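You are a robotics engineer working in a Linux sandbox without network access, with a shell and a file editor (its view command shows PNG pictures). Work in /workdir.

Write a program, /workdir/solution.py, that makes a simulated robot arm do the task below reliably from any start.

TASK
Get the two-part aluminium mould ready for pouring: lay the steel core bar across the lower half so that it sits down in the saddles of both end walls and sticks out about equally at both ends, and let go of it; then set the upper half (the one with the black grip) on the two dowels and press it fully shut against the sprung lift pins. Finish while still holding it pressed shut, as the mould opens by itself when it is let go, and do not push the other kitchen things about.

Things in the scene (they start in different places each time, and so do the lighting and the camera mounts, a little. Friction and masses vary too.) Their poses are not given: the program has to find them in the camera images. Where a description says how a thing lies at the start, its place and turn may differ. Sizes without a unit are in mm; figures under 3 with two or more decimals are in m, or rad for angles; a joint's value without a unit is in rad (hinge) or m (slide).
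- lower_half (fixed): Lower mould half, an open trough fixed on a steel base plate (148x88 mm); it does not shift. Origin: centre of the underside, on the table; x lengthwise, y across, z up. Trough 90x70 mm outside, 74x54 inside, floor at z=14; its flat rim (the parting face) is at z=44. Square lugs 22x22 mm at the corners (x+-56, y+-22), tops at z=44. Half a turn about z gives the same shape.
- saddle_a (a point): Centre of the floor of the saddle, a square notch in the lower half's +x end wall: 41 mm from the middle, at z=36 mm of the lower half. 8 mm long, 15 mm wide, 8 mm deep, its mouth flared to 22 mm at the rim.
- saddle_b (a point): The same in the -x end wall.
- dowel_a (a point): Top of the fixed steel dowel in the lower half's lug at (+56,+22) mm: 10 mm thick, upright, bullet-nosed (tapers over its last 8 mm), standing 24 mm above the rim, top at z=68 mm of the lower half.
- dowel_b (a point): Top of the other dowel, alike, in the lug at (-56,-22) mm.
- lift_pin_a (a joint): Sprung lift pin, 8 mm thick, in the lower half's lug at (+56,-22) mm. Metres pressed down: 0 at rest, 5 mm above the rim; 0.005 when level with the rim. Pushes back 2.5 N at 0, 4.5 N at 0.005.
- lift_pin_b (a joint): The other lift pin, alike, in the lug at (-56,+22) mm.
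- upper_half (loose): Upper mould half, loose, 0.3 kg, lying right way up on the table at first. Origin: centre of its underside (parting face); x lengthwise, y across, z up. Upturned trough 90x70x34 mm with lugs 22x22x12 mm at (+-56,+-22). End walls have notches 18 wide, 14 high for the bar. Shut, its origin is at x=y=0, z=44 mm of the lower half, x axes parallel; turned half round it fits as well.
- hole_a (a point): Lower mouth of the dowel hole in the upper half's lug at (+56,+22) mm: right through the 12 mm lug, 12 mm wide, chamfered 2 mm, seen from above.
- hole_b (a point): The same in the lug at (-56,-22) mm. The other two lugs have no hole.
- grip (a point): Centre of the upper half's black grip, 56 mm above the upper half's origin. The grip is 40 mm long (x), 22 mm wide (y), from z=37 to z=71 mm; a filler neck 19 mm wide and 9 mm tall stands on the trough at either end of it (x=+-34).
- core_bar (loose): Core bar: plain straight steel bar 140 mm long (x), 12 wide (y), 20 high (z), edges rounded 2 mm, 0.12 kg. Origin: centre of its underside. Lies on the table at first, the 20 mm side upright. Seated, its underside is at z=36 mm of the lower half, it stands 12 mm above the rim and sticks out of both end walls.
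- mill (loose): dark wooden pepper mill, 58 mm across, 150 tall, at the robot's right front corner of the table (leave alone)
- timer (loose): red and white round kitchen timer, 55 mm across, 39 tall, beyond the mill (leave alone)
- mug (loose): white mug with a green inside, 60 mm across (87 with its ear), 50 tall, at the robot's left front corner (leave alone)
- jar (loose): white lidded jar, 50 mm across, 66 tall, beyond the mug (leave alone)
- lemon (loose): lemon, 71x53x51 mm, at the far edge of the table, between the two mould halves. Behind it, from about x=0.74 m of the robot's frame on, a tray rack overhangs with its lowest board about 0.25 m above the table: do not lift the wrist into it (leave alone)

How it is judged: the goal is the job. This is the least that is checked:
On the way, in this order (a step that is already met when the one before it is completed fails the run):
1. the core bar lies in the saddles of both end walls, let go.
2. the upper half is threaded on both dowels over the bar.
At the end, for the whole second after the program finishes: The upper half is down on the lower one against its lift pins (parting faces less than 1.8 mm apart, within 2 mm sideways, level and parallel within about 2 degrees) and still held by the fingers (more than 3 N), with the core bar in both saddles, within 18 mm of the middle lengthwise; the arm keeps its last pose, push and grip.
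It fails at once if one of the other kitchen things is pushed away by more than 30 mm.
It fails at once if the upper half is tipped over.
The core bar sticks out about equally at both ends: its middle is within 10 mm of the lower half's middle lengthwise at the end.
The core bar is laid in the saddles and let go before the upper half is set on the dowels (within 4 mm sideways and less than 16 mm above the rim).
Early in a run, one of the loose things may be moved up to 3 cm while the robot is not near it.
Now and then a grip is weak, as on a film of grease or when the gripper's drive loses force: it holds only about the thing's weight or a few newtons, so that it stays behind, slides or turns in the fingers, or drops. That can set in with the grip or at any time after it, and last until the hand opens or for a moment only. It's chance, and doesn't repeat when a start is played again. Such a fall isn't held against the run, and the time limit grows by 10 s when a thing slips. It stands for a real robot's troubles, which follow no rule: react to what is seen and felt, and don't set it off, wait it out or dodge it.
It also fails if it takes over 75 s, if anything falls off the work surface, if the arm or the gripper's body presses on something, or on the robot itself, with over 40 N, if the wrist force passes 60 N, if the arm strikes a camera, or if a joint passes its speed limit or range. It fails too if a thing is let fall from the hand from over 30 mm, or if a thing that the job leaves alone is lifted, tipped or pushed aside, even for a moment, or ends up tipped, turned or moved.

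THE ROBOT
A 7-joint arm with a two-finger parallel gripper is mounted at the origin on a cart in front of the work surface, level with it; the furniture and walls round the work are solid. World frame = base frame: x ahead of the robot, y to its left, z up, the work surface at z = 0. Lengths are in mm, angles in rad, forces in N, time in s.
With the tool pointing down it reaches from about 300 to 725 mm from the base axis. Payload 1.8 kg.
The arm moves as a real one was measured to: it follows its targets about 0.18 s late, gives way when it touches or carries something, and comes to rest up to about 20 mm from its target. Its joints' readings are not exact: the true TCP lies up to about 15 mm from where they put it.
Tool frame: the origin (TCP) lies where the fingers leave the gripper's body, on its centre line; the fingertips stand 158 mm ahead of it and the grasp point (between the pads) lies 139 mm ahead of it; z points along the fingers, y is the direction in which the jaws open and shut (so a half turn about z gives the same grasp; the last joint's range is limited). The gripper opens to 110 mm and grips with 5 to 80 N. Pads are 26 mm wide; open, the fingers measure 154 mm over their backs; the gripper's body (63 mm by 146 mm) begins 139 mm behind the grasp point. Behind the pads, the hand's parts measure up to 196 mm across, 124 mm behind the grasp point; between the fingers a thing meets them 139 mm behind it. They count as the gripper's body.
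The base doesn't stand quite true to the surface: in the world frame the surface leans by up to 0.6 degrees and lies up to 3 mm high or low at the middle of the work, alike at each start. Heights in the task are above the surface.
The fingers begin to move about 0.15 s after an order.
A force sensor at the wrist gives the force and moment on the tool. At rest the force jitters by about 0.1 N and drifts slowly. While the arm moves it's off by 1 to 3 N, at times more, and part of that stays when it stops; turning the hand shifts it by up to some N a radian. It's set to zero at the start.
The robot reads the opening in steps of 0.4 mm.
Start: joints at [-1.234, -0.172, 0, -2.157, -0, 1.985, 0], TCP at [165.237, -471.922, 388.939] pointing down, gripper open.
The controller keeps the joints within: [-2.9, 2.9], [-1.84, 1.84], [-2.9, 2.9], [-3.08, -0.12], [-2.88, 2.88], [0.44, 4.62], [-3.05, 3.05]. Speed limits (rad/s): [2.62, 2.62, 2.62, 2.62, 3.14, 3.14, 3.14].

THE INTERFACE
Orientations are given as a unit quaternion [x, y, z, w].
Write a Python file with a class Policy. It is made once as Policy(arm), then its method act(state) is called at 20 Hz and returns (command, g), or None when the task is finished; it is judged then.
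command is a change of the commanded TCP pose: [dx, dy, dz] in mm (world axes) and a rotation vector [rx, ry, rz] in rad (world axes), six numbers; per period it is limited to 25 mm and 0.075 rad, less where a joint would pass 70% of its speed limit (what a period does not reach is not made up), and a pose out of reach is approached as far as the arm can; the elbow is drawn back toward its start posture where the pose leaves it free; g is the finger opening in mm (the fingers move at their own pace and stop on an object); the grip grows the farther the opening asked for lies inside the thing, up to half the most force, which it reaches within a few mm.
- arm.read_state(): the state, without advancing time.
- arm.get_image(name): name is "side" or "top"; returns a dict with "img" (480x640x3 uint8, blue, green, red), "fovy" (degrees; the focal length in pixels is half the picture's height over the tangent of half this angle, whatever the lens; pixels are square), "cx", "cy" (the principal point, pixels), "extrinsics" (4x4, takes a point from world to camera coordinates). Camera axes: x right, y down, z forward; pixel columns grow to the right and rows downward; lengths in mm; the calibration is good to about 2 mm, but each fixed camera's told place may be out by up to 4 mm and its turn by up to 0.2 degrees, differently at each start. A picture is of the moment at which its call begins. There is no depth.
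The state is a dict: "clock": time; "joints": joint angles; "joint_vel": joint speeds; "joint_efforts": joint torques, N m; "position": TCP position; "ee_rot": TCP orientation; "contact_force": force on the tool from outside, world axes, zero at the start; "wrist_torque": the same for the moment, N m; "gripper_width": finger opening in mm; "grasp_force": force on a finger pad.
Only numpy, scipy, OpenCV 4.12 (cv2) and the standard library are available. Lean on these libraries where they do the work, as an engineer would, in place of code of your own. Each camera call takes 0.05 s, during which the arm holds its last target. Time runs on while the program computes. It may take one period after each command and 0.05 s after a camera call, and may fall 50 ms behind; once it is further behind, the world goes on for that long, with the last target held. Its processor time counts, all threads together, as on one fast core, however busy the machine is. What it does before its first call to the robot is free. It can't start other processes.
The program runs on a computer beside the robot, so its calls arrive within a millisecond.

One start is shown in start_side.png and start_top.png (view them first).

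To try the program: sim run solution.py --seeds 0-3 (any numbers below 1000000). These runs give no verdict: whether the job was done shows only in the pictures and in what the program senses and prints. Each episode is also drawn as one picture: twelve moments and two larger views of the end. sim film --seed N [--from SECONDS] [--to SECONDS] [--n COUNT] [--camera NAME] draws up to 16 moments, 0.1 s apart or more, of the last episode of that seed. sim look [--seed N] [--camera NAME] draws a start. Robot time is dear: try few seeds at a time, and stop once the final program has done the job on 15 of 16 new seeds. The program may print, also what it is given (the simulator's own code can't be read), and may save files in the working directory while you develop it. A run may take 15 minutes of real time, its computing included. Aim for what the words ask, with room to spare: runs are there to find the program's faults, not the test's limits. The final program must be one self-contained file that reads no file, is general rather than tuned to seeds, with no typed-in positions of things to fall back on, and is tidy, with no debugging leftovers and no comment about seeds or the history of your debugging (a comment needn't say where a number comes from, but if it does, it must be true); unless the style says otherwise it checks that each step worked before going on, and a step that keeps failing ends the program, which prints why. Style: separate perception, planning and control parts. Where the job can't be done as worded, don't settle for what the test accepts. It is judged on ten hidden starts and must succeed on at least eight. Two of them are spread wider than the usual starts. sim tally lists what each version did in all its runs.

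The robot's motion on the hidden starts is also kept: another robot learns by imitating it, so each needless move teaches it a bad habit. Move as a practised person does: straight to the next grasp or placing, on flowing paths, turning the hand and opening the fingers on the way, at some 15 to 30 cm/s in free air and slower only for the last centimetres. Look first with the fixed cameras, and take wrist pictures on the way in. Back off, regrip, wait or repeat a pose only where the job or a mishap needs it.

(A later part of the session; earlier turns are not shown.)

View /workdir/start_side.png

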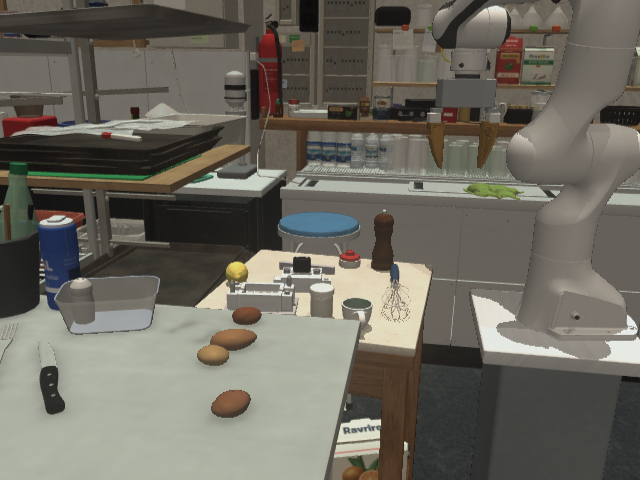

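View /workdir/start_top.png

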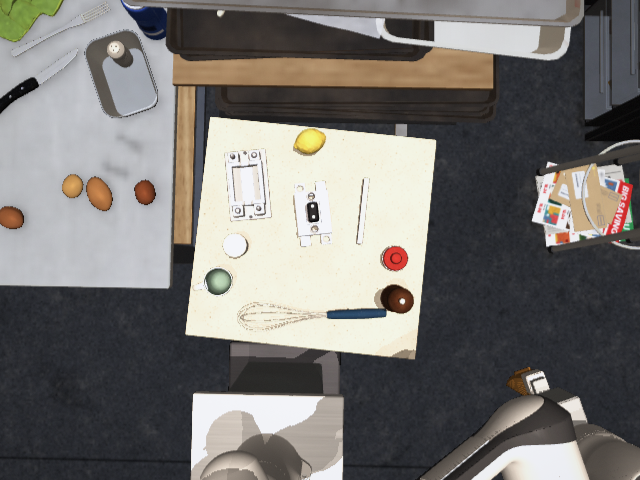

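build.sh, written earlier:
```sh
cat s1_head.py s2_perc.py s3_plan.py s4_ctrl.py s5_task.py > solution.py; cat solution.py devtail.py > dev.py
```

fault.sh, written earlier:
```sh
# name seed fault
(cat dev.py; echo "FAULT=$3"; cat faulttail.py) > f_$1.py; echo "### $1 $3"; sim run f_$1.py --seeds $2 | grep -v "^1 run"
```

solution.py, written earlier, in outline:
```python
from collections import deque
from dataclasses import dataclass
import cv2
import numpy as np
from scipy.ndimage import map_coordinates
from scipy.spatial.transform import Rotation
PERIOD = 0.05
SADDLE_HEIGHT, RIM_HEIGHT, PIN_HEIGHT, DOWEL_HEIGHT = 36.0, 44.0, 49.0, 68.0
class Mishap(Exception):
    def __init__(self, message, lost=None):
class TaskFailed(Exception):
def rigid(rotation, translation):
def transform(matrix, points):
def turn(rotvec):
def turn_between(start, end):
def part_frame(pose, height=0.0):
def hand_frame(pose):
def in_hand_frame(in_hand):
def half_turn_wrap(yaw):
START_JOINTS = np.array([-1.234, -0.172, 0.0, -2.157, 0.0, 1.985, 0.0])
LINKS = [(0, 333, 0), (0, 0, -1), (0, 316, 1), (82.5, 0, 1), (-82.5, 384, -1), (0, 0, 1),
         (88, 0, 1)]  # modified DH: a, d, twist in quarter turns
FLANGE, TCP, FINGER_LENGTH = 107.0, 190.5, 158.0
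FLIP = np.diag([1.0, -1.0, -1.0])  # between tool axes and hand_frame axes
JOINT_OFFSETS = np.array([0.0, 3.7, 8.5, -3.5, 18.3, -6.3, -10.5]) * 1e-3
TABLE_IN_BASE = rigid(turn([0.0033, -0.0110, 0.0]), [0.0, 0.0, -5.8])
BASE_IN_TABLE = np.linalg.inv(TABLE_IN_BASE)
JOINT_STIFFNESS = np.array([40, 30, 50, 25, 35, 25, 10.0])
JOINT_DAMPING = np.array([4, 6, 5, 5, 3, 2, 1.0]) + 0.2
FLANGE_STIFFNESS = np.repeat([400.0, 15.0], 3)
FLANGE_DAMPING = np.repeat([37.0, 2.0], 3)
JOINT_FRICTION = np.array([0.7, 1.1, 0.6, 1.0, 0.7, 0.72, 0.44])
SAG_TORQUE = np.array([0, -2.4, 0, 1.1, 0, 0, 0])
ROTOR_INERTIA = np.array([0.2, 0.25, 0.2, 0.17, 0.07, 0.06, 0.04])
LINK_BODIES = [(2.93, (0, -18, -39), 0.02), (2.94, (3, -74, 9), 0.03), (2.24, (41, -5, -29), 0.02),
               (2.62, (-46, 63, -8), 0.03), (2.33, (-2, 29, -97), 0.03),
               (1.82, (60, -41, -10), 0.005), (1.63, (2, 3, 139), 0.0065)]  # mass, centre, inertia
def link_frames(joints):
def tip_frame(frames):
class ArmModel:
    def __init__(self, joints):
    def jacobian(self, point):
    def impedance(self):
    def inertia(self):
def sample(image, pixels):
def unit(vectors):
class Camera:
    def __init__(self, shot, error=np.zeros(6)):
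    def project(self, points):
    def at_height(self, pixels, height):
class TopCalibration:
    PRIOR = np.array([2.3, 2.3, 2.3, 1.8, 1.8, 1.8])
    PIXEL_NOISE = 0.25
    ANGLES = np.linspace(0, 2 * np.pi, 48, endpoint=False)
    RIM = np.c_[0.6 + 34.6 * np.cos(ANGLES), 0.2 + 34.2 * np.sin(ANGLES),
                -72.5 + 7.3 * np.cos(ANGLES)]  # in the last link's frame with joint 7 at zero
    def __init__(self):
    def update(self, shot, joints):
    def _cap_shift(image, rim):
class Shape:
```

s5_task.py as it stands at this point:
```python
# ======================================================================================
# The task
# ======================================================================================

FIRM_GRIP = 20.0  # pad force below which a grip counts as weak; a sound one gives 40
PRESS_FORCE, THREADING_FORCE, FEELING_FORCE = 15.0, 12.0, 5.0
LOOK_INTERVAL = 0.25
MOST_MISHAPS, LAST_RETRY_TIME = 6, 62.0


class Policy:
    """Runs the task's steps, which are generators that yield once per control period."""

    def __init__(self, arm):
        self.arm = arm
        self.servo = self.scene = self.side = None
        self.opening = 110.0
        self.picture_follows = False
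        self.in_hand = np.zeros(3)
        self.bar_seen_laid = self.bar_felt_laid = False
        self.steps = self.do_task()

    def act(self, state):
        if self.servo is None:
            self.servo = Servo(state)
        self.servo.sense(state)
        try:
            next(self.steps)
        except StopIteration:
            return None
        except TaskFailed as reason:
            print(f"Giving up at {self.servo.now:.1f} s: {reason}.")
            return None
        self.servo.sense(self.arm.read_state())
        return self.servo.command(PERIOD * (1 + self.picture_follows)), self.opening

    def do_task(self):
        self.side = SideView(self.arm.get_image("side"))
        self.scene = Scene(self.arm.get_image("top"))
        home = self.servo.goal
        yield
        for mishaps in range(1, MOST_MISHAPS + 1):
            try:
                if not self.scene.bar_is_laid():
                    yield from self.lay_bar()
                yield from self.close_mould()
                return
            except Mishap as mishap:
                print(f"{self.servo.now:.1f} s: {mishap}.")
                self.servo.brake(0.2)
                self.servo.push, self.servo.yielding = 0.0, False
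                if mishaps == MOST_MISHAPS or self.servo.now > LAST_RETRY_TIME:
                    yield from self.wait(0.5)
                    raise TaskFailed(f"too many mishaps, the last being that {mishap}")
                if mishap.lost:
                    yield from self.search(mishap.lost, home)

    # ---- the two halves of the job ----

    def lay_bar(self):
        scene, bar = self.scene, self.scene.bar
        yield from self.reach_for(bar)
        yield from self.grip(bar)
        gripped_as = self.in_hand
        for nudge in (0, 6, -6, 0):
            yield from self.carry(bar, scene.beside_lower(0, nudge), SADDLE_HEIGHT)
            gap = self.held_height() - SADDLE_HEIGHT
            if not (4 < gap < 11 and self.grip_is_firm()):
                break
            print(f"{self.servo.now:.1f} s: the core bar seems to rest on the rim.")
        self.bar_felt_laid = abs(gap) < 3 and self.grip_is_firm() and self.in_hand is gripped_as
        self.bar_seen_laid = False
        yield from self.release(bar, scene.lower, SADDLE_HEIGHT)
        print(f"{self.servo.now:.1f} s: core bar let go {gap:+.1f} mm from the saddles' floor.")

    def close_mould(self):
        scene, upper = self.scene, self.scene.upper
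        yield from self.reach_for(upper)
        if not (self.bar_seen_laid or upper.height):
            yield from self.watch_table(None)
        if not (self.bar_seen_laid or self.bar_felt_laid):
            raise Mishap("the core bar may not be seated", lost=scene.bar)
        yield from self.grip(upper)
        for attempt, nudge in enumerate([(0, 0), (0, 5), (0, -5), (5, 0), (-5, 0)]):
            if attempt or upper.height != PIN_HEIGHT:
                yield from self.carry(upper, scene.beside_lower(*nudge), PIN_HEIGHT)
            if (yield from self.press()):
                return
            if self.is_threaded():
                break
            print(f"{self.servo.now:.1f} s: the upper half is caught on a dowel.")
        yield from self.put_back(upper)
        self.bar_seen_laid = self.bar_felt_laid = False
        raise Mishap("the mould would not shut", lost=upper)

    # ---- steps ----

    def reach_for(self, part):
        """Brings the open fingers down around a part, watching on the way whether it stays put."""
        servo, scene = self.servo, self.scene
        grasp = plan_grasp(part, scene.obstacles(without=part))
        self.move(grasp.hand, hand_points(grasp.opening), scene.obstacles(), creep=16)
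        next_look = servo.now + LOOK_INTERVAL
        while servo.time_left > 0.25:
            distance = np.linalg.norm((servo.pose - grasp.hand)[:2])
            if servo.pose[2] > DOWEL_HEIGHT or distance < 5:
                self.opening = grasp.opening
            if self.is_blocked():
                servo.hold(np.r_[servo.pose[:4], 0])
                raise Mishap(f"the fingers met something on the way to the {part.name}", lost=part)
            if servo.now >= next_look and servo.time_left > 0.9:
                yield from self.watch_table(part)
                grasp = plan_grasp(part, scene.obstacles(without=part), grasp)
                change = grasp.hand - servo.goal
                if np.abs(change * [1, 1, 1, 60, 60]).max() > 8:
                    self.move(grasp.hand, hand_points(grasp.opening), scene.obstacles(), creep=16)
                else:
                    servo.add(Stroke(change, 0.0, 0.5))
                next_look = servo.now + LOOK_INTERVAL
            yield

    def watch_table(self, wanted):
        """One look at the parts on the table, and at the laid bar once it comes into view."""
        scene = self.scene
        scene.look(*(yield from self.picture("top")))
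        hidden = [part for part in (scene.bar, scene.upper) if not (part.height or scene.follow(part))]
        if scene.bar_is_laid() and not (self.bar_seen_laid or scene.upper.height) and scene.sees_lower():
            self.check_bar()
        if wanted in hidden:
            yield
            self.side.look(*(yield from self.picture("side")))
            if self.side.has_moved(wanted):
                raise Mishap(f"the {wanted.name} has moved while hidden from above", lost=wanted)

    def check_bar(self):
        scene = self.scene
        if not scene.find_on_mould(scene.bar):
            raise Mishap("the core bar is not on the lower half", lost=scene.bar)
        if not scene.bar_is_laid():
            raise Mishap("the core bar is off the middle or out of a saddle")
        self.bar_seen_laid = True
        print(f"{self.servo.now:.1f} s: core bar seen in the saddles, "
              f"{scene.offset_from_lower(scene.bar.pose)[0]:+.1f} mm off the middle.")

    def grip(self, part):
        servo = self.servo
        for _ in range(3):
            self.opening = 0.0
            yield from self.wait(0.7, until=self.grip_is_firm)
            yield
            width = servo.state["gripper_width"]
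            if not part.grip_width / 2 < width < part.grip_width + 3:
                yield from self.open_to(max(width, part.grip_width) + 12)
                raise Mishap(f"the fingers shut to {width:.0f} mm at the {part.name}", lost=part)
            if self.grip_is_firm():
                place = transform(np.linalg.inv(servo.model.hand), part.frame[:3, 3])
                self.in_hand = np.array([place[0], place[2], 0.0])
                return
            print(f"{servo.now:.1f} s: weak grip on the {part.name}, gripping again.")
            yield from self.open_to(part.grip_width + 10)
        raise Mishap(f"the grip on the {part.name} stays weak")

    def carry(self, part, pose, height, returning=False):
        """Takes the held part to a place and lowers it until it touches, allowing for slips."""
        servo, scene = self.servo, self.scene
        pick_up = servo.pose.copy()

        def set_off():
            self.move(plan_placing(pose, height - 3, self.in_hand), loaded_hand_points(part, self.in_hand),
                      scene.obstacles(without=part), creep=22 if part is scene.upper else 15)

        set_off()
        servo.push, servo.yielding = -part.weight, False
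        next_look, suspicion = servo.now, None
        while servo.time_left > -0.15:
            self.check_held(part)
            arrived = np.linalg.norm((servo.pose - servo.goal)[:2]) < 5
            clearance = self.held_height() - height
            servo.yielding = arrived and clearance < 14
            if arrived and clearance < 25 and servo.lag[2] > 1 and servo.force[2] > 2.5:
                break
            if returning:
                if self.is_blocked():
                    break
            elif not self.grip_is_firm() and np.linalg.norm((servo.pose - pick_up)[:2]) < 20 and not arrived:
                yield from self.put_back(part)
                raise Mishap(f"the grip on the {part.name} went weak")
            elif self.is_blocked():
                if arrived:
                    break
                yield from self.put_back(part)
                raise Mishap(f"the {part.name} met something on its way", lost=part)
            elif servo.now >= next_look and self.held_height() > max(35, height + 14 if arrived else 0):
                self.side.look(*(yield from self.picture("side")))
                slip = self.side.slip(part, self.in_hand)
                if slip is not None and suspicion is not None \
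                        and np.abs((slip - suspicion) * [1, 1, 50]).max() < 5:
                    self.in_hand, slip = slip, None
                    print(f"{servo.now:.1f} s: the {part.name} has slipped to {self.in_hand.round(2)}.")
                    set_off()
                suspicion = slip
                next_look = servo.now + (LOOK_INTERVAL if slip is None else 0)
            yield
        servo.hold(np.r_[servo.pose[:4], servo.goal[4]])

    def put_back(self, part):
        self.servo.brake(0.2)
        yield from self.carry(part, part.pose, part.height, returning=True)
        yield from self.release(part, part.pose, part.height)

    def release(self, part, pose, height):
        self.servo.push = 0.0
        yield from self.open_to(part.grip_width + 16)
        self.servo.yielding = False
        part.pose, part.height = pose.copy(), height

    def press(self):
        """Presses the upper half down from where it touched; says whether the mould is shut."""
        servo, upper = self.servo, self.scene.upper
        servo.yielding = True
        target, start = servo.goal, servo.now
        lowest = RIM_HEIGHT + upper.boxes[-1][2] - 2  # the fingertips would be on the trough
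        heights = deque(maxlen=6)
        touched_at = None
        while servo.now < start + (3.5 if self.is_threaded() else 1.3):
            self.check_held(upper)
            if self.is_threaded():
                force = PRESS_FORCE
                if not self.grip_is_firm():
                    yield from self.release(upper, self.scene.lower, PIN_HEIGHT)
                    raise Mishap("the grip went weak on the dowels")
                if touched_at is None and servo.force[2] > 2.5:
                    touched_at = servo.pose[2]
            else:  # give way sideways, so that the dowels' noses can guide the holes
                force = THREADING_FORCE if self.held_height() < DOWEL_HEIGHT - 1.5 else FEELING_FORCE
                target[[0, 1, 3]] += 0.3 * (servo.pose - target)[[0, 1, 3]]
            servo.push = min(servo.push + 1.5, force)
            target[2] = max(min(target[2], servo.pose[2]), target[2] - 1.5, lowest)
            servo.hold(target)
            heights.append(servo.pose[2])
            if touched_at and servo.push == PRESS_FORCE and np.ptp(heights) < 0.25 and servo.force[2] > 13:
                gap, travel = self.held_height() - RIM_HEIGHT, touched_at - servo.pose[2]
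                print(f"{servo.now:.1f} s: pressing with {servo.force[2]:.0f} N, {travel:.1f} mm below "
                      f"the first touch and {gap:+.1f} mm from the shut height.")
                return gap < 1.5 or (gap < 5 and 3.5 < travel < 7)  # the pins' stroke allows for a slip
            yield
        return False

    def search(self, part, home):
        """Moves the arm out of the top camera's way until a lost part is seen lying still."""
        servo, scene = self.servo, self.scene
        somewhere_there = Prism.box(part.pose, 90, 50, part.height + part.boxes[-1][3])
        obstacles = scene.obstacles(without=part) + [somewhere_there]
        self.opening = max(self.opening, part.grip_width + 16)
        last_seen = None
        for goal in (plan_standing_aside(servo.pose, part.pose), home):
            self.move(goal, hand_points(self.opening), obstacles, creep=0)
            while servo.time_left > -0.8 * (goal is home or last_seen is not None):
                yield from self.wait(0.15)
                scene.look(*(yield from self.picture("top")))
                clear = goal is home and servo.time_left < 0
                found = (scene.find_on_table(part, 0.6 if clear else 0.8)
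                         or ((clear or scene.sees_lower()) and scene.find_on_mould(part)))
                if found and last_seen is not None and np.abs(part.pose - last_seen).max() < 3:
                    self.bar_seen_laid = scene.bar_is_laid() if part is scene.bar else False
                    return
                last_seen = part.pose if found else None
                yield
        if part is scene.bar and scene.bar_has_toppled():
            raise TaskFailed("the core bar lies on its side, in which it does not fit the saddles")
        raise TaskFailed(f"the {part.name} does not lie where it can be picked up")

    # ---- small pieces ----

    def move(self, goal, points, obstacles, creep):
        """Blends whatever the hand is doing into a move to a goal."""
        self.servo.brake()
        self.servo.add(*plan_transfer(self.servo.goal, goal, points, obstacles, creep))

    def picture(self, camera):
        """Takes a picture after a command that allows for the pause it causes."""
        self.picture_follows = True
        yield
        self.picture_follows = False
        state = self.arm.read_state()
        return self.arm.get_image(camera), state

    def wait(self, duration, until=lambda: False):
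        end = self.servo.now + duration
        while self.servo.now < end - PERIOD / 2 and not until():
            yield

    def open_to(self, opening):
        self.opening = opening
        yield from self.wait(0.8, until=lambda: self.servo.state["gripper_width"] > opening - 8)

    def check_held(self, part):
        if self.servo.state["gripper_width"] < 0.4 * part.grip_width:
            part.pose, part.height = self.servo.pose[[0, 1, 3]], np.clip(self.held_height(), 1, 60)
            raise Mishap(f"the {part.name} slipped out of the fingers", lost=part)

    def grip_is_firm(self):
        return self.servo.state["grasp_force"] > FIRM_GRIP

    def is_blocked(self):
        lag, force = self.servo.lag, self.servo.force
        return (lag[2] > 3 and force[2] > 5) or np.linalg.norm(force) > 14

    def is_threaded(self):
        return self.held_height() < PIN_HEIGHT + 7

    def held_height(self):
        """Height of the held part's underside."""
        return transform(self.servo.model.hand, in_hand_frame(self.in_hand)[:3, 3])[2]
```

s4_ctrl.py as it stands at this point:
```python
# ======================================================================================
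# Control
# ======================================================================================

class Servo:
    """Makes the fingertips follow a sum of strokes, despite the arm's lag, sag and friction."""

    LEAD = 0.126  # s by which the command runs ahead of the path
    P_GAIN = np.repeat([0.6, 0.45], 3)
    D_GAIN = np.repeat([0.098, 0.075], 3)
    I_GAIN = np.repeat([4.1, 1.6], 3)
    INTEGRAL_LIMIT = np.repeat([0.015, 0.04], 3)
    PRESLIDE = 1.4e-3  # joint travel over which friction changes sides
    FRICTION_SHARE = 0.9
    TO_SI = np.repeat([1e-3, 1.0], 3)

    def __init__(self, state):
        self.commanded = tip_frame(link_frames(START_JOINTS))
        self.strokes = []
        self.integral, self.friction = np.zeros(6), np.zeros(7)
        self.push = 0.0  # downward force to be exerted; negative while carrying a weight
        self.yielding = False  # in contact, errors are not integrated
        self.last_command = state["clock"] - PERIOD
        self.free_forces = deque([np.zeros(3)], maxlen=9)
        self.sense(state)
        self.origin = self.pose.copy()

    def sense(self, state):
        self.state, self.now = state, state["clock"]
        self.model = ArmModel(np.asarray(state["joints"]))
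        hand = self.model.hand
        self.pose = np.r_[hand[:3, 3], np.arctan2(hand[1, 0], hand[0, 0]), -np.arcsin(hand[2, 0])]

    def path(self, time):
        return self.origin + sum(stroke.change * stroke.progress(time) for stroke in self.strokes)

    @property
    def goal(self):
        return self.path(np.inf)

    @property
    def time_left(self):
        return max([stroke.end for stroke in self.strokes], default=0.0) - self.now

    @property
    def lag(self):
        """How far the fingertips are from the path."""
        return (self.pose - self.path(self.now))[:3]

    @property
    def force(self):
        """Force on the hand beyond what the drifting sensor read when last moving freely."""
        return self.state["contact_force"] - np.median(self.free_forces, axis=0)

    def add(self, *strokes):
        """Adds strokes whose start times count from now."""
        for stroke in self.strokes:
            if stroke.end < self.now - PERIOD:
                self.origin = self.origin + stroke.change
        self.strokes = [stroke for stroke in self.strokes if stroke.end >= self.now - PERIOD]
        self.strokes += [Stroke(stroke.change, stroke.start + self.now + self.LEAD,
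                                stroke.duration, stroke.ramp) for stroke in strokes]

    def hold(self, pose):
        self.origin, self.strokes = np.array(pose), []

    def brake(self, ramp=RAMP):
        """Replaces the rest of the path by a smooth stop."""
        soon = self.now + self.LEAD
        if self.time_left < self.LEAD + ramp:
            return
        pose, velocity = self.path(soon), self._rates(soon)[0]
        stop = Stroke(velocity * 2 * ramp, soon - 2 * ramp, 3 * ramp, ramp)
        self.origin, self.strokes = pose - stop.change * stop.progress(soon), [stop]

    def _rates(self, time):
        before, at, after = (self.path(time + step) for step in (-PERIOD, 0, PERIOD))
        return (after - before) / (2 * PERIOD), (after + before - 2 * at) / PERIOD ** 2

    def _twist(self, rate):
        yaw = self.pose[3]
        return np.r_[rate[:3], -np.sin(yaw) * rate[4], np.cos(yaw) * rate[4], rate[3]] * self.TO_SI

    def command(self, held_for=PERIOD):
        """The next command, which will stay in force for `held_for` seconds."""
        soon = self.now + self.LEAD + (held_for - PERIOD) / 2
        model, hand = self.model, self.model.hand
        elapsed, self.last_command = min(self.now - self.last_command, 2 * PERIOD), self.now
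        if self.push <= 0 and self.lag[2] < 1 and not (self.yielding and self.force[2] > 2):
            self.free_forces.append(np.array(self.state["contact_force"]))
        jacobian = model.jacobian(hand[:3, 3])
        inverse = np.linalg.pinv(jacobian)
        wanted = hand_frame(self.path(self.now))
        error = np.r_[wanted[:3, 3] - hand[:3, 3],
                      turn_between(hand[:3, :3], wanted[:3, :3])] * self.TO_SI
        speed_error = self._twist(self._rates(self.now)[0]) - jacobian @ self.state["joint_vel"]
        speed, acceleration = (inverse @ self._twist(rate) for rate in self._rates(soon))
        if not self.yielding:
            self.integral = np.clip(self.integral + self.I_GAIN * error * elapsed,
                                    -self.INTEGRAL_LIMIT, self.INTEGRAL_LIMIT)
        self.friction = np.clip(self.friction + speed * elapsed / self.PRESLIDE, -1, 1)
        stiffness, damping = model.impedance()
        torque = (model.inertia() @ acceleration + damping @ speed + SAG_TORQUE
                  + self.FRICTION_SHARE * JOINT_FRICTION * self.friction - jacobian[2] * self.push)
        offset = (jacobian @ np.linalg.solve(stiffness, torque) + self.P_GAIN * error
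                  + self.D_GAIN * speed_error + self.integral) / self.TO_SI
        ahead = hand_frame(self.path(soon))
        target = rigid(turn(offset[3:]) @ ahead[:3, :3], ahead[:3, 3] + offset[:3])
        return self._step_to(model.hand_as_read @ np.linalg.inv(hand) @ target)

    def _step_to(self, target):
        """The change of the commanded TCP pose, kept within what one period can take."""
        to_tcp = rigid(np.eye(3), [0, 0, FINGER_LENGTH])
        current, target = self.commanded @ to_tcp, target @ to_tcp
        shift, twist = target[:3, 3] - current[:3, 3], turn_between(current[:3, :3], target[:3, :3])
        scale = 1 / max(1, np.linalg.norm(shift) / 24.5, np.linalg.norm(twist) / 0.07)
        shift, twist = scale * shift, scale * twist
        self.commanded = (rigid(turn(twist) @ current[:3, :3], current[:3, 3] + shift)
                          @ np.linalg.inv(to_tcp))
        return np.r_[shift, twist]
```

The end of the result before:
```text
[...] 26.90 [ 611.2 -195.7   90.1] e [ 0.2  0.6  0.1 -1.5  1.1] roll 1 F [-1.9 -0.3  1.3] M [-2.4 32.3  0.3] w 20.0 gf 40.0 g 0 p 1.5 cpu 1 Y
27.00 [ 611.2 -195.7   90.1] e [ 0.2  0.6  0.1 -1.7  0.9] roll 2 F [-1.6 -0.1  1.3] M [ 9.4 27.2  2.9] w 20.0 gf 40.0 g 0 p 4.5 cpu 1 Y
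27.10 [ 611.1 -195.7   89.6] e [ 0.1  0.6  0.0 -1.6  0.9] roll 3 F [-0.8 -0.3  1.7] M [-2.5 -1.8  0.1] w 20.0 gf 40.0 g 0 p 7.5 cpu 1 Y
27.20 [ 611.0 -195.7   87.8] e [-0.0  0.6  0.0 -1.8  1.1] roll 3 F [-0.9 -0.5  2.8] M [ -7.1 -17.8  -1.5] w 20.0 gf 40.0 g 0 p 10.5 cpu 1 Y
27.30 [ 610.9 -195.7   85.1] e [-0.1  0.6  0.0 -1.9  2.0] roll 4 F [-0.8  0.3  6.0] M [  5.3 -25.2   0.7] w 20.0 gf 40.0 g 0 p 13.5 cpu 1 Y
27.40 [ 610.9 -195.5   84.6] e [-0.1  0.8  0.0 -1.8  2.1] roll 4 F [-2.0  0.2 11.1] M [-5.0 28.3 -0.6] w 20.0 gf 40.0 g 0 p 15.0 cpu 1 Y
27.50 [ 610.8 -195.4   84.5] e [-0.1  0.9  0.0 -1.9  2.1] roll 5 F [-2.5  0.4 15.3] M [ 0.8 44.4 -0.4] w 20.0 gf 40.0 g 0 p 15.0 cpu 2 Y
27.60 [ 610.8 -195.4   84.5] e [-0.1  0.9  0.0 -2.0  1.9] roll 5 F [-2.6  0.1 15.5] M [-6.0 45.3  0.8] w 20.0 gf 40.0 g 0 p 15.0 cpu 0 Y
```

```bash
cd /workdir && python3 - <<'E'
s=open('s5_task.py').read()
a=s.index("    def press(self):"); b=s.index("    def search(self")
s=s[:a]+'''    def press(self):
        """Presses the upper half down from where it touched; says whether the mould is shut."""
        servo, upper = self.servo, self.scene.upper
        servo.yielding = True
        target, start = servo.goal, servo.now
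        lowest = RIM_HEIGHT + upper.boxes[-1][2] - 2  # the fingertips would be on the trough
        heights = deque(maxlen=6)
        touched_at = None
        while servo.now < start + (3.5 if self.is_threaded() else 1.3):
            self.check_held(upper)
            force = servo.force
            if self.is_threaded():
                if not self.grip_is_firm():
                    yield from self.release(upper, self.scene.lower, PIN_HEIGHT)
                    raise Mishap("the grip went weak on the dowels")
                if touched_at is None and force[2] > 2.5:
                    touched_at = servo.pose[2]
                servo.raise_push(PRESS_FORCE)
            else:
                caught = self.held_height() < DOWEL_HEIGHT - 1.5
                servo.raise_push(THREADING_FORCE if caught else FEELING_FORCE)
                target[[0, 1, 3]] += 0.3 * (servo.pose - target)[[0, 1, 3]]
            target[:2] += 0.2 * (force[:2] - force[:2].clip(-2, 2))  # let the dowels guide the hand
            target[2] = max(min(target[2], servo.pose[2]), target[2] - 1.5, lowest)
            servo.hold(target)
            heights.append(servo.pose[2])
            if touched_at and min(servo.push, force[2] + 1) >= PRESS_FORCE and np.ptp(heights) < 0.25:
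                gap, travel = self.held_height() - RIM_HEIGHT, touched_at - servo.pose[2]
                print(f"{servo.now:.1f} s: pressing with {force[2]:.0f} N, {travel:.1f} mm below "
                      f"the first touch and {gap:+.1f} mm from the shut height.")
                pins_are_down = 3.5 < travel < 7  # this holds after a small unseen slip, too
                return gap < (5 if pins_are_down else 1.5)
            yield
        return False

'''+s[b:]
a=s.index("        if not (self.bar_seen_laid or upper.height):"); b=s.index("        yield from self.grip(upper)")
s=s[:a]+'''        if not upper.height:
            self.parking_place = upper.pose
            if not self.bar_seen_laid:
                yield from self.watch_table(None)
            if not (self.bar_seen_laid or self.bar_felt_laid):
                raise Mishap("the core bar may not be seated", lost=scene.bar)
'''+s[b:]
s=s.replace('''        yield from self.put_back(upper)
        self.bar_seen_laid''','''        upper.pose, upper.height = self.parking_place, 0.0
        yield from self.put_back(upper)
        self.bar_seen_laid''')
s=s.replace("self.servo = self.scene = self.side = None","self.servo = self.scene = self.side = self.parking_place = None")
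open('s5_task.py','w').write(s)
s=open('s4_ctrl.py').read()
s=s.replace('''    def _rates(self, time):''','''    def raise_push(self, force):
        """One period's step toward a downward force, making up for what friction swallows."""
        if self.push < force:
            self.push = min(self.push + 1.5, force)
        elif self.force[2] < force:
            self.push = min(self.push + 0.5, 2 * force)

    def _rates(self, time):''')
open('s4_ctrl.py','w').write(s)
E
sh build.sh;  sh fault.sh l 3 "('fake','upper',12)"; sim run dev.py --seeds 20-23
```

```text
### l ('fake','upper',12)
seed 3: ran (17.0 s)
  peaks (forces smoothed over 0.04 s; joint_speed as a share of its limit): {'wrist_N': 15.94, 'joint_speed': 0.32}
  printed:
    4.8 s: the grip on the core bar went weak.
    8.2 s: core bar let go -0.1 mm from the saddles' floor.
    9.3 s: core bar seen in the saddles, +3.0 mm off the middle.
    inject fake
    14.1 s: the grip went weak on the dowels.
    15.7 s: pressing with 15 N, 4.3 mm below the first touch and -0.7 mm from the shut height.
    log r29
seed 3 drawn, picture: /workdir/pics/film_52_3.png
seed 20: ran (1.4 s)
  peaks (forces smoothed over 0.04 s; joint_speed as a share of its limit): {'wrist_N': 0.05, 'joint_speed': 0.0}
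  printed:
    Giving up at 0.0 s: the mould halves and the core bar are not all in the top picture.
    log r30
seed 21: ran (13.81 s, 0.06 s of it while the program computed)
  peaks (forces smoothed over 0.04 s; joint_speed as a share of its limit): {'wrist_N': 18.22, 'joint_speed': 0.33}
  printed:
    6.2 s: core bar let go +0.1 mm from the saddles' floor.
    8.0 s: core bar seen in the saddles, +3.0 mm off the middle.
    12.5 s: pressing with 20 N, 5.3 mm below the first touch and -0.6 mm from the shut height.
    log r31
seed 22: ran (13.9 s)
  peaks (forces smoothed over 0.04 s; joint_speed as a share of its limit): {'wrist_N': 16.98, 'joint_speed': 0.29}
  printed:
    6.2 s: core bar let go +0.1 mm from the saddles' floor.
    7.5 s: core bar seen in the saddles, +1.5 mm off the middle.
    12.6 s: pressing with 19 N, 5.3 mm below the first touch and -0.7 mm from the shut height.
    log r33
seed 23: ran (14.4 s, 0.05 s of it while the program computed)
  peaks (forces smoothed over 0.04 s; joint_speed as a share of its limit): {'wrist_N': 18.86, 'joint_speed': 0.27}
  printed:
    6.3 s: core bar let go +0.1 mm from the saddles' floor.
    8.2 s: core bar seen in the saddles, +3.0 mm off the middle.
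    13.1 s: pressing with 20 N, 5.1 mm below the first touch and -0.8 mm from the shut height.
    log r32
seed 21 drawn, picture: /workdir/pics/film_56_21.png
seed 22 drawn, picture: /workdir/pics/film_56_22.png
seed 23 drawn, picture: /workdir/pics/film_56_23.png
4 run
```

```bash
cd /workdir && cat > t20.py <<'E'
import pickle,sys,cv2,numpy as np
import solution as S
np.set_printoptions(precision=2,suppress=True,linewidth=200)
log,pics,sc=pickle.load(open(f'd/r{sys.argv[1]}.pkl','rb'));c=pics[1]
t=S.Tabletop(c);v=S.TopView(c,S.Camera(c),t);print(t.level)
im=c['img'].copy()
lo=v.find(S.LOWER_SHAPE);up=v.find(S.UPPER_SHAPE,keep_out=[S.Prism.box(lo.pose,74,44,8)]);ba=v.find(S.BAR_SHAPE,keep_out=[S.Prism.box(lo.pose,74,44,8),S.Prism.box(up.pose,67,33,8)])
print(lo,up,ba,sep='\n')
cv2.drawContours(im,cv2.findContours(t.inside,0,2)[0],-1,(0,0,255))
m=cv2.cvtColor((v.metal*255).astype(np.uint8),cv2.COLOR_GRAY2BGR)
cv2.imwrite('d/T.png',cv2.resize(np.hstack([x[110:400,180:470] for x in(im,m)]),None,fx=3,fy=3,interpolation=cv2.INTER_CUBIC))
E
python3 t20.py 30
```

View /workdir/d/T.png

```text
213.5487
Sighting(pose=array([ 616.19, -192.96,    0.02]), support=np.float64(1.0), end_support=np.float64(1.0))
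Sighting(pose=array([603.02,  83.32,   0.18]), support=np.float64(0.5428571428571428), end_support=np.float64(0.65))
Sighting(pose=array([478.58,  -4.72,   0.01]), support=np.float64(1.0), end_support=np.float64(1.0))
```

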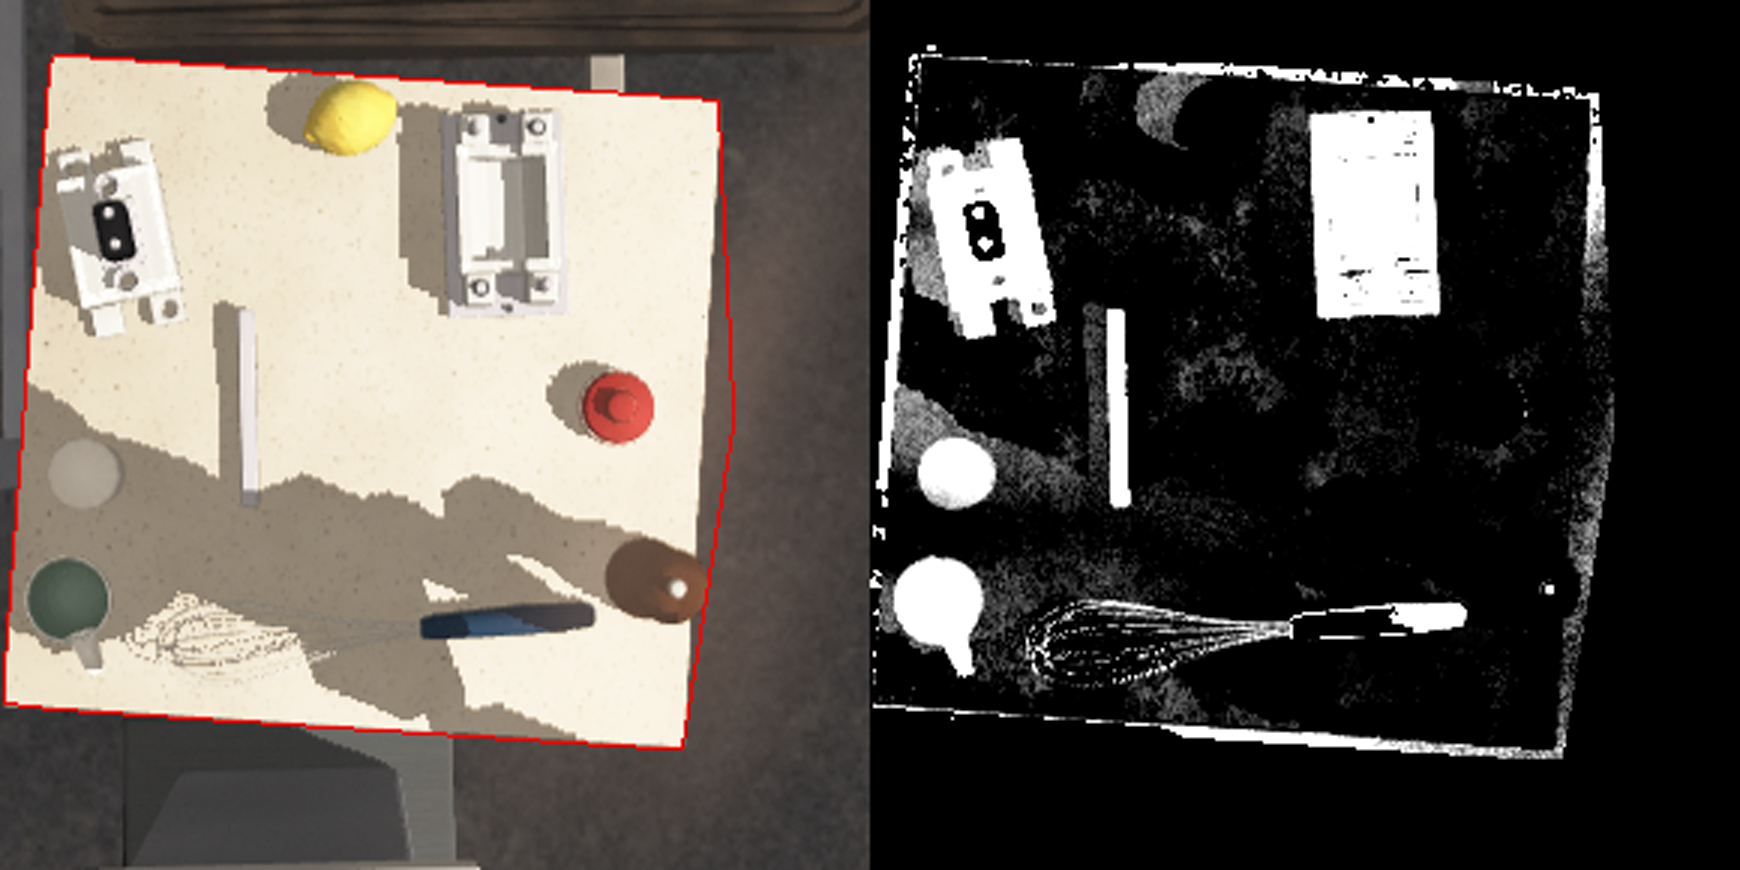

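```bash
cd /workdir && cat tp.py | head -30; cat > pic.py <<'E'
import pickle,os,uuid
class Policy:
    def __init__(s,arm): s.arm=arm
    def act(s,st):
        d={n:s.arm.get_image(n) for n in('top','side')}; n=uuid.uuid4().hex[:6]; print(n)
        pickle.dump(d,open(f'q/{n}.pkl','wb'))
E
mkdir -p q; sim run pic.py --seeds 100-131 | grep -v "peaks\|printed\|drawn" | paste - - | awk '{print $2,$NF}' | tr -d : > q.txt; while read a b; do [ -f q/$b.pkl ] && mv q/$b.pkl q/$a.pkl; done < q.txt; ls q; python3 -c "
import pickle;d=pickle.load(open('d/p0.pkl','rb'));print(type(d),d.keys() if hasattr(d,'keys') else len(d))"
```

```text
from common import *
import time,solution as S,glob
A=[]
for k in range(len(glob.glob('d/p*.pkl'))):
    d=pickle.load(open(f'd/p{k}.pkl','rb'));sh=d['top'];t=time.time();sc=S.Scene(sh);t1=time.time()
    g=S.plan_grasp(sc.bar,5,12,(0,-7,7,-14,14,-20,20),sc.things+sc.lower_prisms()+sc.upper_prisms());t2=time.time()
    goal=np.r_[sc.lower[:2],85,sc.lower[2],0];st=S.plan_transfer(np.r_[sc.upper[:2],41,sc.upper[2],0],goal,np.vstack([S.hand_points(22),S.underside_points(67,35)-[0,0,41]]),sc.things+sc.lower_prisms(),24);t3=time.time()
    print(k,sc.lower,sc.bar,g[1:],[t.height for t in sc.things],[(round(s.change[2]),round(float(s.start),2),round(float(s.end),2)) for s in st],(np.diff([t,t1,t2,t3])*1000).round())
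    v=sc.first;im=cv2.resize((sh['img']*.6+v.metal[...,None]*90).astype(np.uint8)[110:370,180:450],None,fx=1.4,fy=1.4)
    for p in sc.things:
        P=v.camera.project(np.c_[p.corners,0*p.corners[:,0]]);cv2.polylines(im,[((P-[180,110]+.5)*1.4).astype(np.int32)],True,{39:(255,0,255),51:(0,255,0),66:(255,0,0),150:(0,0,255)}[p.height])
    A.append(im)
A+=[A[0]*0]*(-len(A)%5)
cv2.imwrite('d/T.png',np.vstack([np.hstack(A[i:i+5]) for i in range(0,len(A),5)]))
100.pkl
101.pkl
102.pkl
103.pkl
104.pkl
105.pkl
106.pkl
107.pkl
108.pkl
109.pkl
110.pkl
111.pkl
112.pkl
113.pkl
114.pkl
115.pkl
116.pkl
117.pkl
118.pkl
119.pkl
120.pkl
121.pkl
122.pkl
123.pkl
124.pkl
125.pkl
126.pkl
127.pkl
128.pkl
129.pkl
130.pkl
131.pkl
<class 'dict'> dict_keys(['top', 'side', 'top2', 'st'])
```

```bash
cd /workdir && cat > tp.py <<'E'
import pickle,sys,cv2,numpy as np,glob,os,time
import solution as S
np.set_printoptions(precision=2,suppress=True,linewidth=200)
def shots():
    for k in range(18): yield k,pickle.load(open(f'd/p{k}.pkl','rb'))['top']
    for f in sorted(glob.glob('q/*.pkl'),key=lambda f:int(f[2:-4])): yield int(f[2:-4]),pickle.load(open(f,'rb'))['top']
if __name__=='__main__':
  A=[];R={}
  old=pickle.load(open('old.pkl','rb')) if os.path.exists('old.pkl') else None
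  for k,c in shots():
    t=S.Tabletop(c);v=S.TopView(c,S.Camera(c),t)
    lo=v.find(S.LOWER_SHAPE);up=v.find(S.UPPER_SHAPE,keep_out=[S.Prism.box(lo.pose,74,44,8)]);ba=v.find(S.BAR_SHAPE,keep_out=[S.Prism.box(lo.pose,74,44,8),S.Prism.box(up.pose,67,33,8)])
    R[k]=np.array([x.pose for x in(lo,up,ba)])
    try: th=S.Scene(c).things
    except S.TaskFailed: th=[]
    print(k,'%.0f'%t.level,'%.3f'%getattr(t,'shade_tint',0),np.array([(x.support,x.end_support) for x in(lo,up,ba)]).ravel(),old and np.abs((R[k]-old[k])*[1,1,60]).max(1),[p.height for p in th])
    im=cv2.resize((c['img']*.55+v.metal[...,None]*110).astype(np.uint8)[110:370,180:450],None,fx=1.1,fy=1.1)
    for p in th:
        P=v.camera.project(np.c_[p.corners,0*p.corners[:,0]]);cv2.polylines(im,[((P-[180,110]+.5)*1.1).astype(np.int32)],True,{39:(255,0,255),51:(0,255,0),66:(255,0,0),150:(0,0,255)}[p.height])
    cv2.putText(im,str(k),(5,20),0,.6,(0,255,255));A.append(im)
  if old is None: pickle.dump(R,open('old.pkl','wb'))
  A=A[18:];A+=[A[0]*0]*(-len(A)%6)
  cv2.imwrite('d/T.png',np.vstack([np.hstack(A[i:i+6]) for i in range(0,len(A),6)]))
E
python3 -c "
import pickle
for r,s in((30,20),(31,21),(33,22),(32,23)):
    p=pickle.load(open(f'd/r{r}.pkl','rb'))[1];pickle.dump(dict(side=p[0],top=p[1]),open(f'q/{s}.pkl','wb'))"
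OMP_NUM_THREADS=1 python3 tp.py
```

View /workdir/d/T.png

```text
0 241 0.000 [1. 1. 1. 1. 1. 1.] None [39, 150, 51, 66, 66, 66]
1 238 0.000 [1. 1. 1. 1. 1. 1.] None [39, 150, 51, 66, 66, 66]
2 237 0.000 [0.97 0.93 1.   1.   1.   1.  ] None [39, 150, 51, 66, 66, 66]
3 242 0.000 [1.   1.   0.99 1.   1.   1.  ] None [39, 150, 51, 66, 66, 66]
4 244 0.000 [1. 1. 1. 1. 1. 1.] None [39, 150, 51, 66, 66, 66]
5 242 0.000 [1.   1.   0.99 0.97 1.   1.  ] None [39, 150, 51, 66, 66, 66]
6 243 0.000 [1. 1. 1. 1. 1. 1.] None [39, 150, 51, 66, 66, 66]
7 243 0.000 [1. 1. 1. 1. 1. 1.] None [39, 150, 51, 66, 66, 66]
8 239 0.000 [0.98 1.   0.99 0.97 1.   1.  ] None [39, 150, 51, 66, 66, 66]
9 240 0.000 [1.   1.   0.99 0.97 1.   1.  ] None [39, 150, 51, 66, 66, 66]
10 238 0.000 [1.   1.   0.99 1.   1.   1.  ] None [39, 150, 51, 66, 66, 66]
11 240 0.000 [1.   1.   0.99 0.97 1.   1.  ] None [39, 150, 51, 66, 66, 66]
12 243 0.000 [1.   1.   0.99 0.95 1.   1.  ] None [39, 150, 51, 66, 66, 66]
13 242 0.000 [1.   1.   0.99 0.97 1.   1.  ] None [39, 150, 51, 66, 66, 66]
14 237 0.000 [1.   1.   0.99 0.97 1.   1.  ] None [39, 150, 51, 66, 66, 66]
15 243 0.000 [1. 1. 1. 1. 1. 1.] None [39, 150, 51, 66, 66, 66]
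16 233 0.000 [1.   1.   0.95 0.85 0.99 1.  ] None [39, 150, 51, 66, 66, 66]
17 242 0.000 [1.   1.   0.99 0.95 1.   1.  ] None [39, 150, 51, 66, 66, 66]
20 214 0.000 [1.   1.   0.54 0.65 1.   1.  ] None []
21 241 0.000 [1. 1. 1. 1. 1. 1.] None [39, 150, 51, 66, 66, 66]
22 242 0.000 [1. 1. 1. 1. 1. 1.] None [39, 150, 51, 66, 66, 66]
23 211 0.000 [0.74 0.62 0.99 0.97 0.95 1.  ] None [39, 150, 51, 66, 66, 66, 66, 66]
100 239 0.000 [1.   1.   0.96 0.95 1.   1.  ] None [39, 150, 51, 66, 66, 66]
101 241 0.000 [1. 1. 1. 1. 1. 1.] None [39, 150, 51, 66, 66, 66]
102 236 0.000 [1.   1.   0.94 0.8  1.   1.  ] None [39, 150, 51, 66, 66, 66]
103 244 0.000 [1. 1. 1. 1. 1. 1.] None [39, 150, 51, 66, 66, 66]
104 237 0.000 [1.   1.   0.99 0.97 1.   1.  ] None [39, 150, 51, 66, 66, 66]
105 243 0.000 [1. 1. 1. 1. 1. 1.] None [39, 150, 51, 66, 66, 66]
106 229 0.000 [1.   1.   0.99 0.97 0.94 1.  ] None [150, 150, 51, 66, 66, 66]
107 240 0.000 [1. 1. 1. 1. 1. 1.] None [39, 150, 51, 66, 66, 66]
108 237 0.000 [1.   1.   0.99 0.97 1.   1.  ] None [39, 150, 51, 66, 66, 66]
109 242 0.000 [1. 1. 1. 1. 1. 1.] None [39, 150, 51, 66, 66, 66]
110 226 0.000 [0.97 1.   0.99 0.97 1.   1.  ] None [39, 150, 51, 66, 66, 66]
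111 198 0.000 [0.99 1.   0.84 0.8  0.56 0.12] None []
112 235 0.000 [1. 1. 1. 1. 1. 1.] None [39, 150, 51, 66, 66, 66]
113 243 0.000 [1. 1. 1. 1. 1. 1.] None [39, 150, 51, 66, 66, 66]
114 244 0.000 [0.97 1.   0.99 0.97 1.   1.  ] None [39, 150, 51, 66, 66, 66]
115 243 0.000 [0.97 0.93 0.99 0.97 1.   1.  ] None [39, 150, 51, 66, 66, 66]
116 241 0.000 [1. 1. 1. 1. 1. 1.] None [39, 150, 51, 66, 66, 66]
117 176 0.000 [0.89 0.95 0.33 0.07 0.87 0.88] None []
118 241 0.000 [1. 1. 1. 1. 1. 1.] None [39, 150, 51, 66, 66, 66]
119 231 0.000 [0.99 0.97 0.83 0.97 1.   1.  ] None [39, 150, 51, 66, 66, 66]
120 243 0.000 [1. 1. 1. 1. 1. 1.] None [39, 150, 51, 66, 66, 66]
121 239 0.000 [1. 1. 1. 1. 1. 1.] None [39, 150, 51, 66, 66, 66]
122 239 0.000 [1.   1.   0.99 0.97 1.   1.  ] None [39, 150, 51, 66, 66, 66]
123 238 0.000 [1. 1. 1. 1. 1. 1.] None [39, 150, 51, 66, 66, 66]
124 240 0.000 [1.   1.   0.99 0.97 1.   1.  ] None [39, 150, 51, 66, 66, 66]
125 239 0.000 [1.   1.   0.98 1.   1.   1.  ] None [39, 150, 51, 66, 66, 66]
126 241 0.000 [1. 1. 1. 1. 1. 1.] None [39, 150, 51, 66, 66, 66]
127 232 0.000 [1.   1.   0.99 0.97 1.   1.  ] None [39, 150, 51, 66, 66, 66]
128 236 0.000 [1. 1. 1. 1. 1. 1.] None [39, 150, 51, 66, 66, 66]
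129 229 0.000 [1.   1.   0.93 0.75 1.   1.  ] None [39, 150, 51, 66, 66, 66]
130 242 0.000 [1.   1.   0.99 0.97 1.   1.  ] None [39, 150, 51, 66, 66, 66]
131 238 0.000 [0.97 1.   0.96 0.9  1.   1.  ] None [39, 150, 51, 66, 66, 66]
```

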